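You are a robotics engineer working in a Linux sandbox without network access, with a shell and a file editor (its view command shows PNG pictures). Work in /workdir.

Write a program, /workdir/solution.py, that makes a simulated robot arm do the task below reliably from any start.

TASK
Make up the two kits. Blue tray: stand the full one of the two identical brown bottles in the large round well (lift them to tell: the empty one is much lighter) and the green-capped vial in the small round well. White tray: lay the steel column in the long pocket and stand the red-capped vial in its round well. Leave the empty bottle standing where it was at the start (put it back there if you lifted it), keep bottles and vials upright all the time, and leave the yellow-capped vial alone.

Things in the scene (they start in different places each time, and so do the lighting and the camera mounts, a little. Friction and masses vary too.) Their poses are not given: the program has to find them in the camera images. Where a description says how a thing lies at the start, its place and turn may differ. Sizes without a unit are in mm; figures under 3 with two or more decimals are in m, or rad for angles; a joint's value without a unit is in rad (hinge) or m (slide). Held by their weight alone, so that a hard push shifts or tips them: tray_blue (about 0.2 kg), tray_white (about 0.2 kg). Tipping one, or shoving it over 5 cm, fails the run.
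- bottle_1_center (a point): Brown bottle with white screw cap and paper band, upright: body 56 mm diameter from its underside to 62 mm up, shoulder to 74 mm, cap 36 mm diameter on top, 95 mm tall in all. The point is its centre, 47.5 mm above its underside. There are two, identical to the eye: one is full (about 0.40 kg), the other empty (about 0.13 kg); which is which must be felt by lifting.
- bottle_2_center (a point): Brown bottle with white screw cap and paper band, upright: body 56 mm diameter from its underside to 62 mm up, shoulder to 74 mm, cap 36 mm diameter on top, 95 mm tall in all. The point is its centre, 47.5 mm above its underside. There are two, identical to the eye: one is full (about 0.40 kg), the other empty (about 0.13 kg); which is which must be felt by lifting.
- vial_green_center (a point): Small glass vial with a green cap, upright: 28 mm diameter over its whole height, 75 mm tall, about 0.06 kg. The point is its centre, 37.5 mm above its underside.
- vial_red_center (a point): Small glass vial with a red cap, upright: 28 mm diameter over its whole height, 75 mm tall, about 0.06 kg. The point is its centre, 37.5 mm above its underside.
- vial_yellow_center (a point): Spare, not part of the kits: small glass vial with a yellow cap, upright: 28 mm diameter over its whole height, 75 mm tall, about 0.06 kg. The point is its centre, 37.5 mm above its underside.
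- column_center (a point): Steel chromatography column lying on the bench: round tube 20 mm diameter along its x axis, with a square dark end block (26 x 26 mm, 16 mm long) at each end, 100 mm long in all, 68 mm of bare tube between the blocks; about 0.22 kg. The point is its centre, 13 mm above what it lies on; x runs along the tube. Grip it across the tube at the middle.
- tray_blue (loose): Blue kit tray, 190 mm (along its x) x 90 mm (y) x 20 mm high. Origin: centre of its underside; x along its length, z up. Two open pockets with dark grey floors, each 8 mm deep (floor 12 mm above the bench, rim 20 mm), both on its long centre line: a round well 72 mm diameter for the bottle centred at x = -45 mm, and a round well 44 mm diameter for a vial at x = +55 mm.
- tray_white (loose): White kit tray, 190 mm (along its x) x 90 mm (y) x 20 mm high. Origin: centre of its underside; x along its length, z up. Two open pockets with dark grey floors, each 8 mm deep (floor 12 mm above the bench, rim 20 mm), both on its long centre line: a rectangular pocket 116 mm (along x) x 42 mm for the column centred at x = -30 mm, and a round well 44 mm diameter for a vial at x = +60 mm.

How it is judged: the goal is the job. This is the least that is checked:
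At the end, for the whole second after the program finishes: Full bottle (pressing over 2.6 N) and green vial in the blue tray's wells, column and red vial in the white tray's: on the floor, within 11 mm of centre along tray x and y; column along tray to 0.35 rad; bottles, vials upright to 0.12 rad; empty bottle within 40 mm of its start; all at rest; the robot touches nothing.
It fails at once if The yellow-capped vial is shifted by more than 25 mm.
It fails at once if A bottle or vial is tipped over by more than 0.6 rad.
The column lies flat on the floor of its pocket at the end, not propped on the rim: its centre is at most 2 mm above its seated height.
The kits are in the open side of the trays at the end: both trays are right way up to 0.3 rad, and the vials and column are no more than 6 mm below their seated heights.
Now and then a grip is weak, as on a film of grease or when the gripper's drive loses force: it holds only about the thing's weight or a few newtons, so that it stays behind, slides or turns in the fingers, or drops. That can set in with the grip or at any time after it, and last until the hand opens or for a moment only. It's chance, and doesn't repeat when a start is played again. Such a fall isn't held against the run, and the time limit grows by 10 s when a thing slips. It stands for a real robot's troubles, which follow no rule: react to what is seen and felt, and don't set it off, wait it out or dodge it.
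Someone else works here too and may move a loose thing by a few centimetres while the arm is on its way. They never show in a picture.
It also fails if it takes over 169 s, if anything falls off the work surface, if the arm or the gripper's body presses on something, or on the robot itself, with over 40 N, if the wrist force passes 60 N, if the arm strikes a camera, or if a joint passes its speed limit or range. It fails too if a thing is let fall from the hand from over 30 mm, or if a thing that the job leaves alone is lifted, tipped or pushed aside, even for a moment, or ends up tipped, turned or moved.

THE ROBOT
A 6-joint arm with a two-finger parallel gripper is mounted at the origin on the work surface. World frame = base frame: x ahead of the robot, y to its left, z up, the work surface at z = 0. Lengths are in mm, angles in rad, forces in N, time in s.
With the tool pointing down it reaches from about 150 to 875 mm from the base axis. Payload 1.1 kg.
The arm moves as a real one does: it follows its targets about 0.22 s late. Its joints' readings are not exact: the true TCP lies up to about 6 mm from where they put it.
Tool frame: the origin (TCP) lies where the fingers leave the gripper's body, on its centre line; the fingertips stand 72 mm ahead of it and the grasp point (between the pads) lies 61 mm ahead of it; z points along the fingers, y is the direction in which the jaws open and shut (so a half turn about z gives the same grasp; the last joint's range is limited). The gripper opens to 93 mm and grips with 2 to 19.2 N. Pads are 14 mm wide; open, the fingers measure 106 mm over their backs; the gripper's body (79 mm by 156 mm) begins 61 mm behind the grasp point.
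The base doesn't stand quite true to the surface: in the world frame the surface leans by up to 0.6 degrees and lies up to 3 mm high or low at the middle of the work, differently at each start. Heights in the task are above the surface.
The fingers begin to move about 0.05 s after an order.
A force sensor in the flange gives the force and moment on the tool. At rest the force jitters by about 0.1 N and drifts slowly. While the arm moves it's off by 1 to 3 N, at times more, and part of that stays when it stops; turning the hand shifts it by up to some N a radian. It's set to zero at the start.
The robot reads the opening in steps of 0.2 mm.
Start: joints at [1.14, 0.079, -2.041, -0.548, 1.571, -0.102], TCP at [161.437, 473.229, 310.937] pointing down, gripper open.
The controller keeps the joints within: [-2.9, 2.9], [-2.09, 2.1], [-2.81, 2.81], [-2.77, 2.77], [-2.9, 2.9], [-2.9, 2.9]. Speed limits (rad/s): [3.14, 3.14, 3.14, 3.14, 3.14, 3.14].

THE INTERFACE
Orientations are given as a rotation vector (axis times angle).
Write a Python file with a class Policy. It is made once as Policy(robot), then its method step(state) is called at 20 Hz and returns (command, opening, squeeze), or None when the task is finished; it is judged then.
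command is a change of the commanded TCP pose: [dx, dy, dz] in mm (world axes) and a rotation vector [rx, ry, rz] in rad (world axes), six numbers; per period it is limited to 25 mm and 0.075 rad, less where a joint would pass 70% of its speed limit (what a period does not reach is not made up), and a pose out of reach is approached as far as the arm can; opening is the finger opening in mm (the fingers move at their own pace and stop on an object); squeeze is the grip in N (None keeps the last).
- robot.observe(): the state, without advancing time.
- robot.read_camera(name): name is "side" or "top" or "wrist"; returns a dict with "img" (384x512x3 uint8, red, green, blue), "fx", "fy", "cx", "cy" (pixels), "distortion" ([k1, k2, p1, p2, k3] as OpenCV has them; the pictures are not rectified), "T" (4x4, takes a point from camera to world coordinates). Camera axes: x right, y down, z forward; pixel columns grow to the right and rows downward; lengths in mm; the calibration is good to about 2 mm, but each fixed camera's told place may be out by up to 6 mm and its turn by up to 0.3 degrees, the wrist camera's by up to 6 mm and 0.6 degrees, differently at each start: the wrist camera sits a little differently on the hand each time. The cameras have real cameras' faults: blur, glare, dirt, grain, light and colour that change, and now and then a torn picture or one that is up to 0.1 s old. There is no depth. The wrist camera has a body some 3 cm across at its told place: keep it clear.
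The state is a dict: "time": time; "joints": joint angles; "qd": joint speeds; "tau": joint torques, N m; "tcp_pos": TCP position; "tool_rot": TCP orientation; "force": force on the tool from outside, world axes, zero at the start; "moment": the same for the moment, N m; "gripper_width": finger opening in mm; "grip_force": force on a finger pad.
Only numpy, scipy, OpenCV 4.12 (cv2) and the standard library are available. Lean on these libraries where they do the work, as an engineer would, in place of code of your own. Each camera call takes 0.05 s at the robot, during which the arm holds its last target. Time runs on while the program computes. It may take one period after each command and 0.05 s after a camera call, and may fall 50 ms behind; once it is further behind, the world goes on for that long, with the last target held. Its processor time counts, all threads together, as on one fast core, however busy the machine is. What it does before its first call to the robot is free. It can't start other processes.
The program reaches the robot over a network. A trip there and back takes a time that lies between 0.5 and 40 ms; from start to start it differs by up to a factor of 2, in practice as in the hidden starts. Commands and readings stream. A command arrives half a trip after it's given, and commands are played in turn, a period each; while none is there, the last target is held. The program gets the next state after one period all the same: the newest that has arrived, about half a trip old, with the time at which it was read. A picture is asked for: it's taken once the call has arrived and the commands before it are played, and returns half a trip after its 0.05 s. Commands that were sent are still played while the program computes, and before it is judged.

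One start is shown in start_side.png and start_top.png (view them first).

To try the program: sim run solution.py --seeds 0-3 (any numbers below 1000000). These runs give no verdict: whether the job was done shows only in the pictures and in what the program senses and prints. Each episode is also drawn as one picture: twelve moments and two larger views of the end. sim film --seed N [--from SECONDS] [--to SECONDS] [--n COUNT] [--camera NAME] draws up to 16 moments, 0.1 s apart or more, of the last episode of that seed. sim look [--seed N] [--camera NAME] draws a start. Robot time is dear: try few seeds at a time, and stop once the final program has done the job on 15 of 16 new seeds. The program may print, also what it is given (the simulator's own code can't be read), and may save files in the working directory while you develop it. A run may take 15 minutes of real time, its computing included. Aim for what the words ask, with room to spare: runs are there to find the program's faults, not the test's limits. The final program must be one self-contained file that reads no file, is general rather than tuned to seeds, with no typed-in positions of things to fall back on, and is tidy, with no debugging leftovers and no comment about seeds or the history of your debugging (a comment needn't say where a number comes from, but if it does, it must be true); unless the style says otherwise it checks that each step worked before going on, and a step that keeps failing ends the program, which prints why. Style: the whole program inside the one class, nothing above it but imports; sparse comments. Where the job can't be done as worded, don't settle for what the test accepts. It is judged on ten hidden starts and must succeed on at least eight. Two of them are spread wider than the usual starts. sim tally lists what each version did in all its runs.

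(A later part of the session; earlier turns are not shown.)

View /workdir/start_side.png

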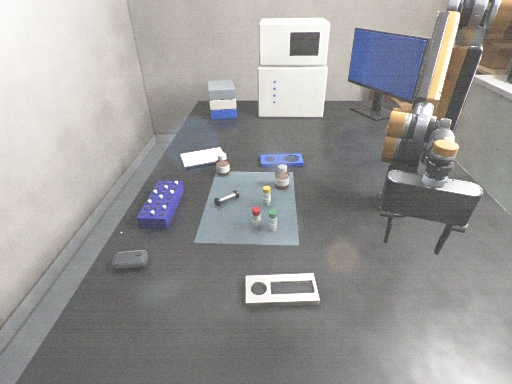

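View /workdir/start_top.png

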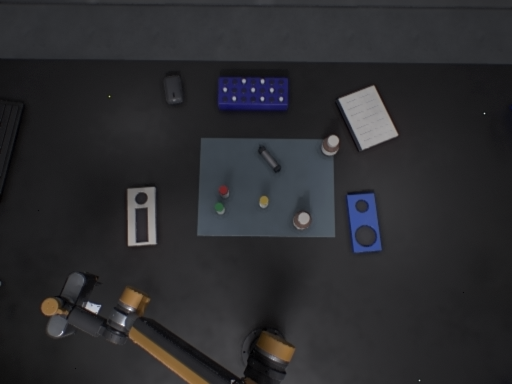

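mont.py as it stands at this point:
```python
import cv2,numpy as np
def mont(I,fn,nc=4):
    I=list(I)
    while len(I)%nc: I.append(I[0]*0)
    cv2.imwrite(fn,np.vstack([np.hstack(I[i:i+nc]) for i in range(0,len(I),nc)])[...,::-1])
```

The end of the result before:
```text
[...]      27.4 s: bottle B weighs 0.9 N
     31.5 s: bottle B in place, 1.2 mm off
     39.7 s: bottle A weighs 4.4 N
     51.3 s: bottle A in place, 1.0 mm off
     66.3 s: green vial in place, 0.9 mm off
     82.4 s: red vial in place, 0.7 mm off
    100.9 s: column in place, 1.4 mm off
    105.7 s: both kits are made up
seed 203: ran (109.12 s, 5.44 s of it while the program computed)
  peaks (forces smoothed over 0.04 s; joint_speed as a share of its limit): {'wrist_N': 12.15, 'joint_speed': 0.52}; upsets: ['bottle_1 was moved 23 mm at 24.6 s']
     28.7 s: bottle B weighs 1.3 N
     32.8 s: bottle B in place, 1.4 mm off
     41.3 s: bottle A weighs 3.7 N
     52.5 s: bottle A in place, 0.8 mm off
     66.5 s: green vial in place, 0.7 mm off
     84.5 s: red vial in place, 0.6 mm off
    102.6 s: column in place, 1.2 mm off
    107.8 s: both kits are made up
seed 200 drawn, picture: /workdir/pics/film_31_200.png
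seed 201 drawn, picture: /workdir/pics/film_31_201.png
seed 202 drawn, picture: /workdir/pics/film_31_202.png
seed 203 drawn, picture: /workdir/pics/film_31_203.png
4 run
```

```bash
cd /workdir; sim run solution.py --seeds 204-207 | tee final2.txt | grep -v -E "printed|drawn"; sim run solution.py --seeds 208-211 | tee final3.txt | grep -v -E "printed|drawn"
cat > ends.py <<'E'
import sys,glob
from mont import *
I=[]
for s in range(int(sys.argv[1]),int(sys.argv[2])+1):
    f=cv2.imread(sorted(glob.glob(f'pics/film_*_{s}.png'))[-1])[:,:,::-1]
    im=np.hstack([cv2.resize(f[675:,:600],(320,240)),cv2.resize(f[765:1035,680:1130],(400,240)),cv2.resize(f[515:650,970:1120],(266,240),interpolation=cv2.INTER_CUBIC)]); cv2.putText(im,str(s),(5,235),0,.7,(255,0,0),2); I.append(im)
mont(I,'m.png',2)
E
python3 ends.py 200 211
```

View /workdir/m.png

```text
seed 204: ran (111.22 s, 5.29 s of it while the program computed)
  peaks (forces smoothed over 0.04 s; joint_speed as a share of its limit): {'wrist_N': 17.87, 'joint_speed': 0.45}
     28.4 s: bottle B weighs 1.2 N
     32.5 s: bottle B in place, 1.2 mm off
     40.3 s: bottle A weighs 3.9 N
     52.0 s: bottle A in place, 0.5 mm off
     70.1 s: green vial in place, 0.2 mm off
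     88.0 s: red vial in place, 0.8 mm off
    104.8 s: column in place, 2.0 mm off
    109.8 s: both kits are made up
seed 205: ran (130.71 s, 5.62 s of it while the program computed)
  peaks (forces smoothed over 0.04 s; joint_speed as a share of its limit): {'wrist_N': 13.86, 'joint_speed': 0.43}; upsets: ['bottle_1 was moved 21 mm at 18.7 s']
     28.7 s: bottle A weighs 4.0 N
     36.5 s: bottle A in place, 1.0 mm off
     47.4 s: the green vial slipped on the way
     57.3 s: the green vial did not stay in the grip
     65.5 s: the green vial did not stay in the grip
     72.9 s: the green vial slipped on the way
     89.6 s: green vial in place, 1.3 mm off
    106.2 s: red vial in place, 0.0 mm off
    124.2 s: column in place, 1.5 mm off
    129.3 s: both kits are made up
seed 206: ran (110.76 s, 6.16 s of it while the program computed)
  peaks (forces smoothed over 0.04 s; joint_speed as a share of its limit): {'wrist_N': 15.31, 'joint_speed': 0.43}; upsets: ['bottle_1 was moved 22 mm at 18.0 s']
     28.2 s: bottle B weighs 1.4 N
     32.3 s: bottle B in place, 0.9 mm off
     41.3 s: bottle A weighs 4.2 N
     41.3 s: no way round at bench level; going over the top
     55.9 s: bottle A in place, 0.9 mm off
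     70.6 s: green vial in place, 0.4 mm off
     86.0 s: red vial in place, 0.8 mm off
    104.1 s: column in place, 2.2 mm off
    109.3 s: both kits are made up
seed 207: ran (118.03 s, 5.52 s of it while the program computed)
  peaks (forces smoothed over 0.04 s; joint_speed as a share of its limit): {'wrist_N': 12.69, 'joint_speed': 0.43}; upsets: ['bottle_1 was moved 16 mm at 18.1 s']
     27.9 s: bottle A weighs 1.2 N
     32.0 s: bottle A in place, 1.4 mm off
     39.7 s: the bottle B did not stay in the grip
     47.0 s: the bottle B did not stay in the grip
     54.9 s: bottle B weighs 4.1 N
     62.4 s: bottle B in place, 0.7 mm off
     78.0 s: green vial in place, 0.5 mm off
     94.1 s: red vial in place, 0.5 mm off
    111.3 s: column in place, 1.9 mm off
    116.7 s: both kits are made up
4 run
seed 208: ran (101.12 s, 5.87 s of it while the program computed)
  peaks (forces smoothed over 0.04 s; joint_speed as a share of its limit): {'wrist_N': 11.0, 'joint_speed': 0.43}
     30.0 s: bottle A weighs 4.2 N
     43.5 s: bottle A in place, 0.7 mm off
     57.6 s: green vial in place, 0.7 mm off
     75.1 s: red vial in place, 0.2 mm off
     94.0 s: column in place, 1.5 mm off
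     99.7 s: both kits are made up
seed 209: ran (105.47 s, 5.08 s of it while the program computed)
  peaks (forces smoothed over 0.04 s; joint_speed as a share of its limit): {'wrist_N': 11.54, 'joint_speed': 0.44}
     28.6 s: bottle A weighs 1.3 N
     32.6 s: bottle A in place, 1.4 mm off
     41.3 s: bottle B weighs 3.9 N
     49.3 s: bottle B in place, 0.7 mm off
     65.7 s: green vial in place, 0.8 mm off
     81.5 s: red vial in place, 0.7 mm off
     98.7 s: column in place, 2.1 mm off
    104.1 s: both kits are made up
seed 210: ran (106.58 s, 5.83 s of it while the program computed)
  peaks (forces smoothed over 0.04 s; joint_speed as a share of its limit): {'wrist_N': 16.41, 'joint_speed': 0.44}; upsets: ['bottle_1 was moved 23 mm at 18.4 s']
     29.4 s: bottle A weighs 4.1 N
     42.3 s: bottle A in place, 0.9 mm off
     62.7 s: green vial in place, 0.8 mm off
     82.5 s: red vial in place, 0.4 mm off
    100.0 s: column in place, 1.4 mm off
    105.2 s: both kits are made up
seed 211: ran (89.62 s, 5.03 s of it while the program computed)
  peaks (forces smoothed over 0.04 s; joint_speed as a share of its limit): {'wrist_N': 12.53, 'joint_speed': 0.43}; upsets: ['bottle_1 was moved 22 mm at 17.7 s']
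     28.4 s: bottle A weighs 4.6 N
     36.8 s: bottle A in place, 0.7 mm off
     52.0 s: green vial in place, 0.6 mm off
     66.9 s: red vial in place, 0.3 mm off
     83.3 s: column in place, 2.1 mm off
     88.2 s: both kits are made up
4 run
```

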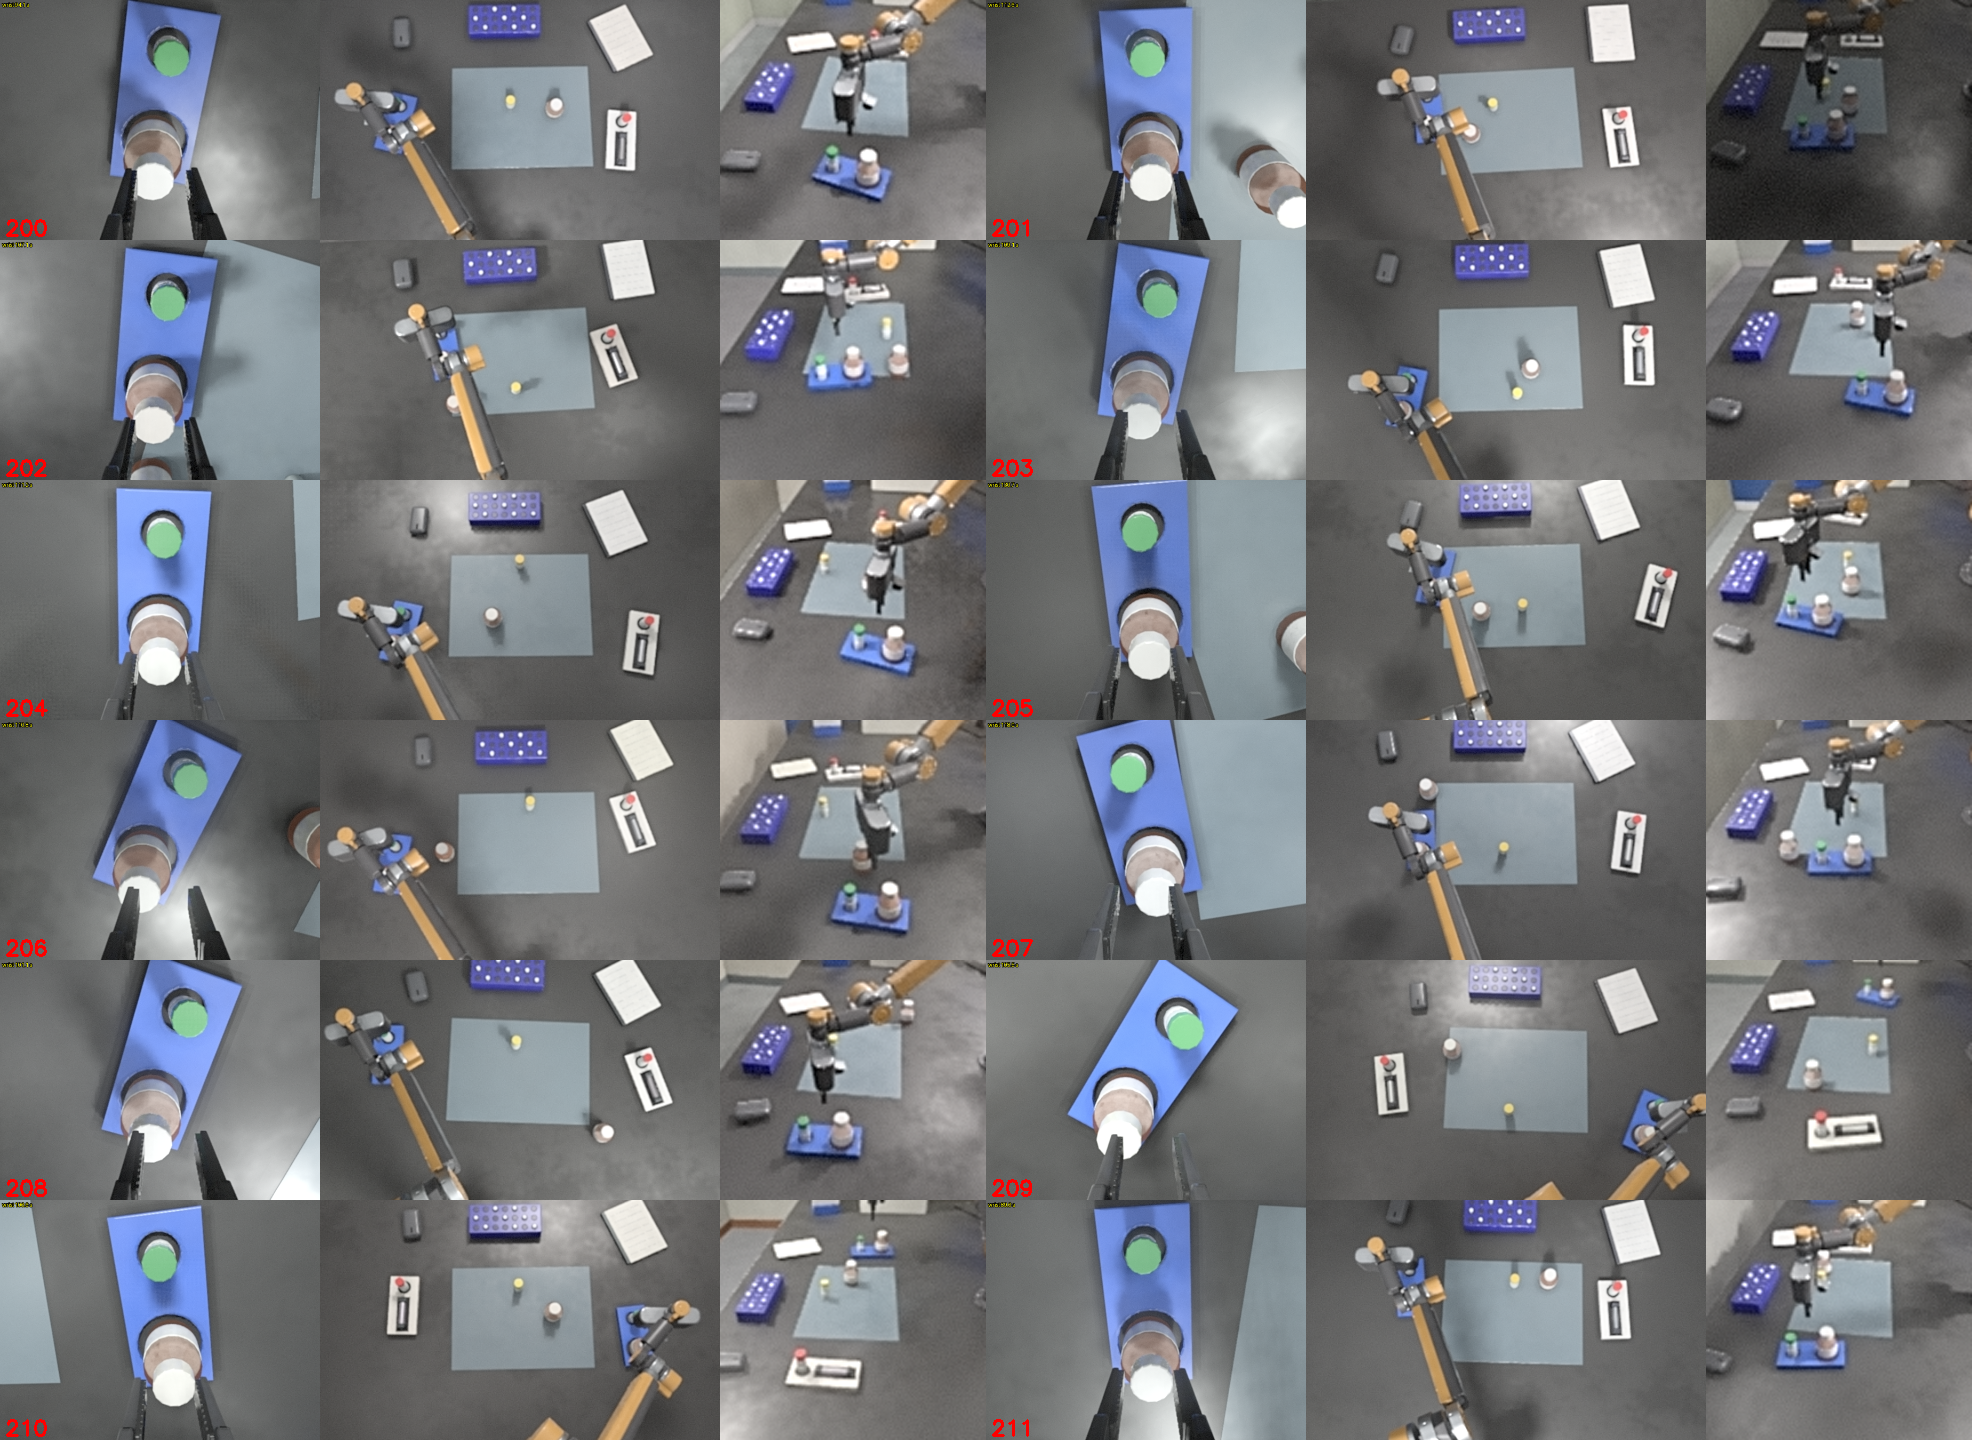

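```bash
cd /workdir; sim run solution.py --seeds 212-215 | tee final4.txt | grep -v -E "printed|drawn"; python3 ends.py 212 215
a=$(sim film --seed 206 --from 41 --to 55 --n 8 --camera side | awk '{print $2}'); b=$(sim film --seed 205 --from 46.2 --to 48.6 --n 4 --camera wrist | awk '{print $2}'); cp $b b.png; c=$(sim film --seed 205 --from 71.8 --to 74.2 --n 4 --camera wrist | awk '{print $2}')
python3 -c "
import cv2,numpy as np
cv2.imwrite('m2.png',cv2.resize(np.vstack([cv2.imread(f) for f in ('$a','b.png','$c')]),None,fx=1.5,fy=1.5,interpolation=cv2.INTER_CUBIC))"; sim tally | tail -8
```

View /workdir/m.png

View /workdir/m2.png

```text
seed 212: ran (109.02 s, 5.4 s of it while the program computed)
  peaks (forces smoothed over 0.04 s; joint_speed as a share of its limit): {'wrist_N': 10.56, 'joint_speed': 0.45}
     28.1 s: bottle A weighs 4.1 N
     43.3 s: bottle A in place, 1.9 mm off
     60.5 s: green vial in place, 0.2 mm off
     78.7 s: red vial in place, 0.4 mm off
     85.7 s: the column did not stay in the grip
    103.0 s: column in place, 1.7 mm off
    107.7 s: both kits are made up
seed 213: ran (106.78 s, 5.65 s of it while the program computed)
  peaks (forces smoothed over 0.04 s; joint_speed as a share of its limit): {'wrist_N': 15.44, 'joint_speed': 0.45}
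     27.9 s: bottle A weighs 1.4 N
     32.0 s: bottle A in place, 1.6 mm off
     40.2 s: bottle B weighs 4.1 N
     48.2 s: bottle B in place, 0.9 mm off
     66.1 s: green vial in place, 1.2 mm off
     83.7 s: red vial in place, 0.4 mm off
    100.6 s: column in place, 3.1 mm off
    105.4 s: both kits are made up
seed 214: ran (111.58 s, 5.89 s of it while the program computed)
  peaks (forces smoothed over 0.04 s; joint_speed as a share of its limit): {'wrist_N': 12.39, 'joint_speed': 0.48}; upsets: ['bottle_1 was moved 24 mm at 18.4 s']
     28.2 s: bottle A weighs 1.3 N
     32.3 s: bottle A in place, 1.6 mm off
     40.7 s: bottle B weighs 4.1 N
     49.4 s: bottle B in place, 0.9 mm off
     70.5 s: green vial in place, 1.7 mm off
     87.2 s: red vial in place, 0.4 mm off
    105.3 s: column in place, 0.7 mm off
    110.2 s: both kits are made up
seed 215: ran (117.72 s, 5.58 s of it while the program computed)
  peaks (forces smoothed over 0.04 s; joint_speed as a share of its limit): {'wrist_N': 16.07, 'joint_speed': 0.44}; upsets: ['bottle_1 was moved 25 mm at 16.2 s']
     28.4 s: bottle B weighs 1.1 N
     32.5 s: bottle B in place, 1.2 mm off
     41.9 s: bottle A weighs 4.1 N
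     54.2 s: bottle A in place, 0.3 mm off
     69.3 s: green vial in place, 0.1 mm off
     86.2 s: red vial in place, 0.8 mm off
     94.1 s: the column did not stay in the grip
    110.7 s: column in place, 2.7 mm off
    116.3 s: both kits are made up
4 run
version 1, probe0.py: 1 runs, on seeds 0; peak wrist force 0 N, highest fall 0 mm, largest shift of a thing to be left alone 0 mm
version 2, probe1.py: 4 runs, on seeds 0-3; peak wrist force 1 N, highest fall 0 mm, largest shift of a thing to be left alone 0 mm
version 3, probe2.py: 8 runs, on seeds 0,8-9,11,18,32,35,39; peak wrist force 1 N, highest fall 0 mm, largest shift of a thing to be left alone 0 mm
version 4, dev.py: 1 runs, on seeds 1; peak wrist force 10 N, highest fall 0 mm, largest shift of a thing to be left alone 0 mm
version 5, dev.py: 4 runs, on seeds 0,3,11,35; peak wrist force 12 N, highest fall 0 mm, largest shift of a thing to be left alone 0 mm
version 6, dev.py: 4 runs, on seeds 100-103; peak wrist force 10 N, highest fall 0 mm, largest shift of a thing to be left alone 0 mm
version 7, dev.py: 5 runs, on seeds 19,104-107; peak wrist force 23 N, highest fall 0 mm, largest shift of a thing to be left alone 0 mm
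version 8, solution.py as it stands: 16 runs, on seeds 200-215; peak wrist force 18 N, highest fall 0 mm, largest shift of a thing to be left alone 0 mm
```

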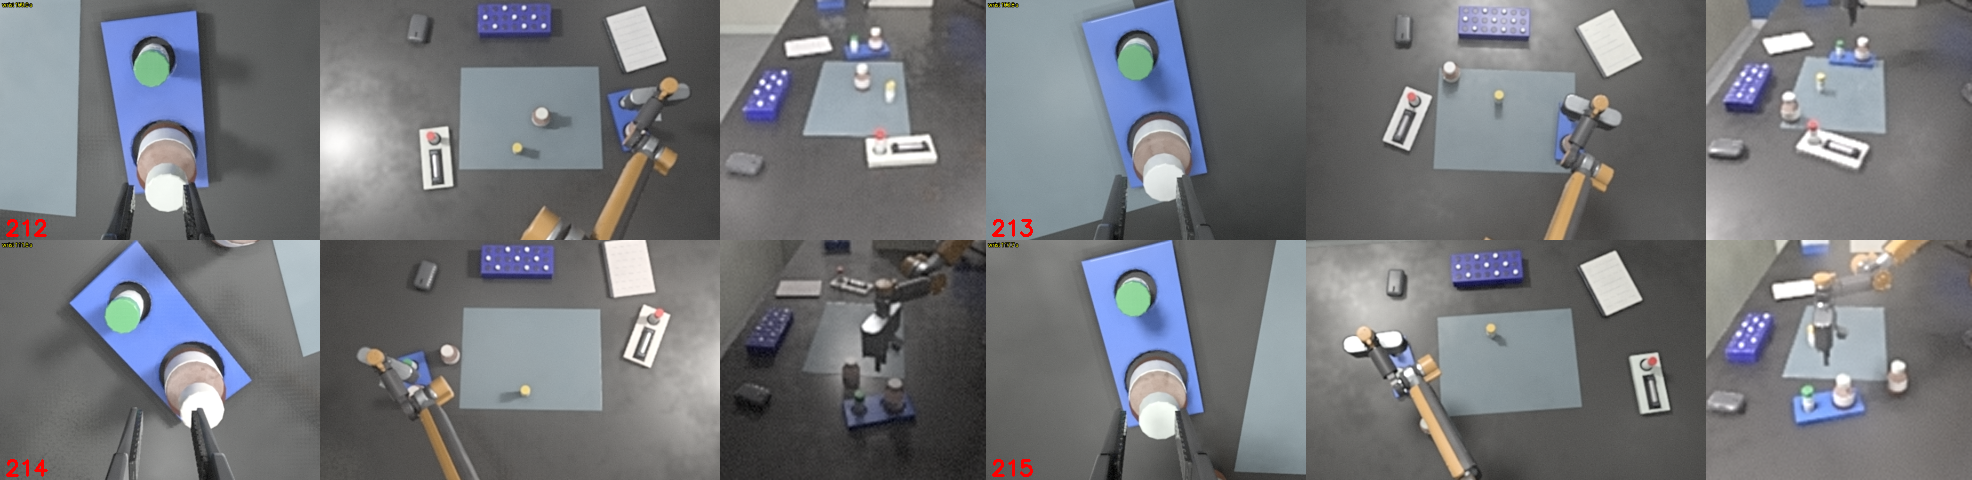

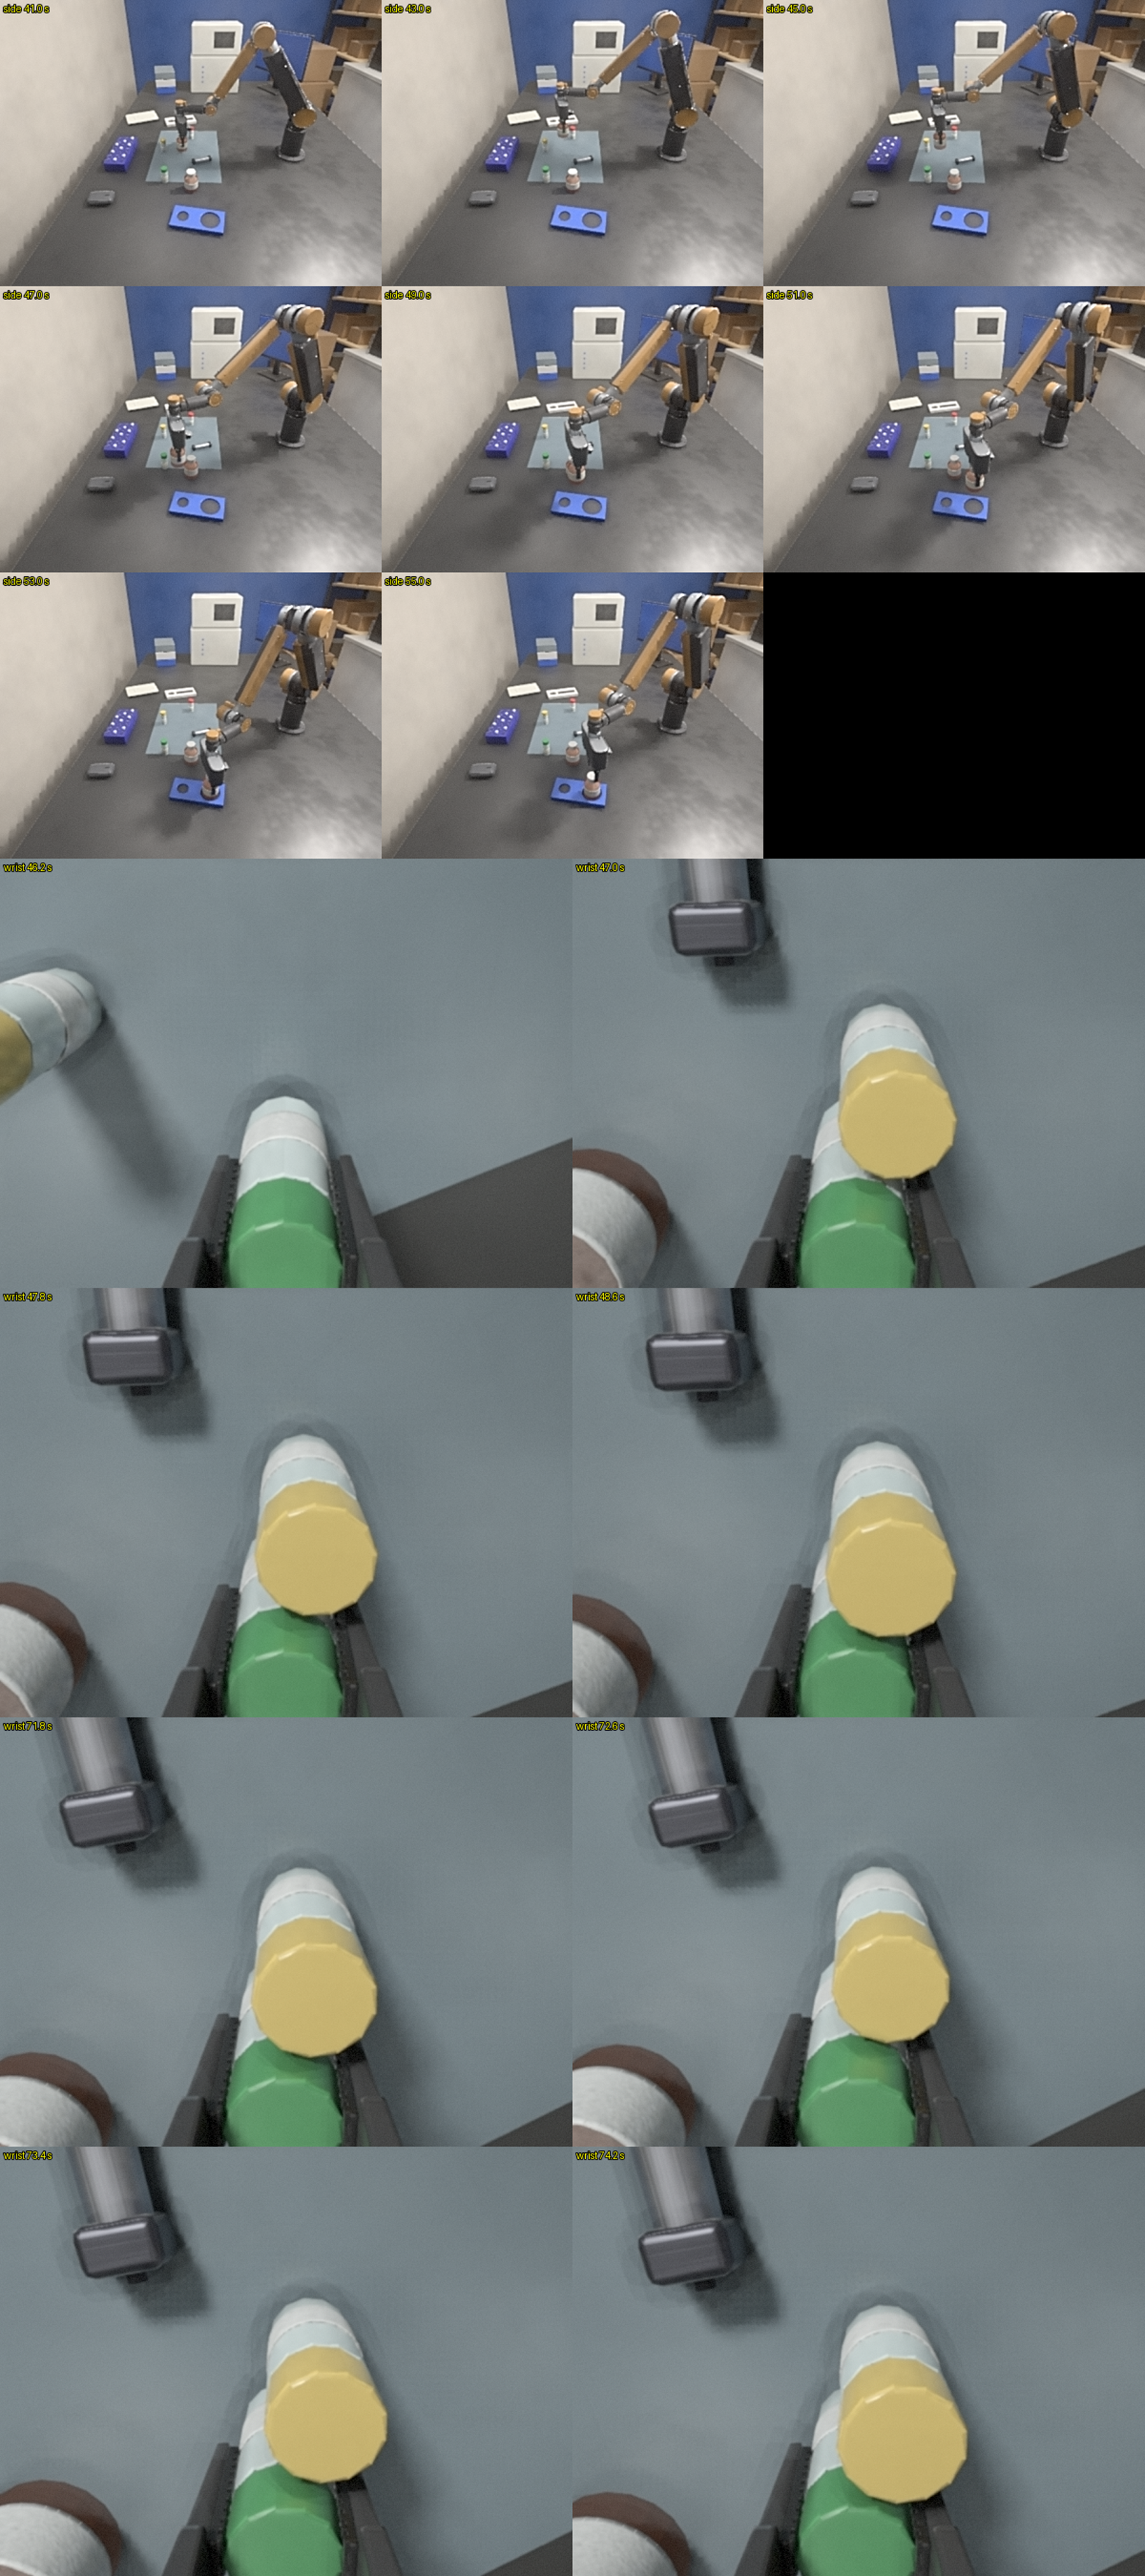

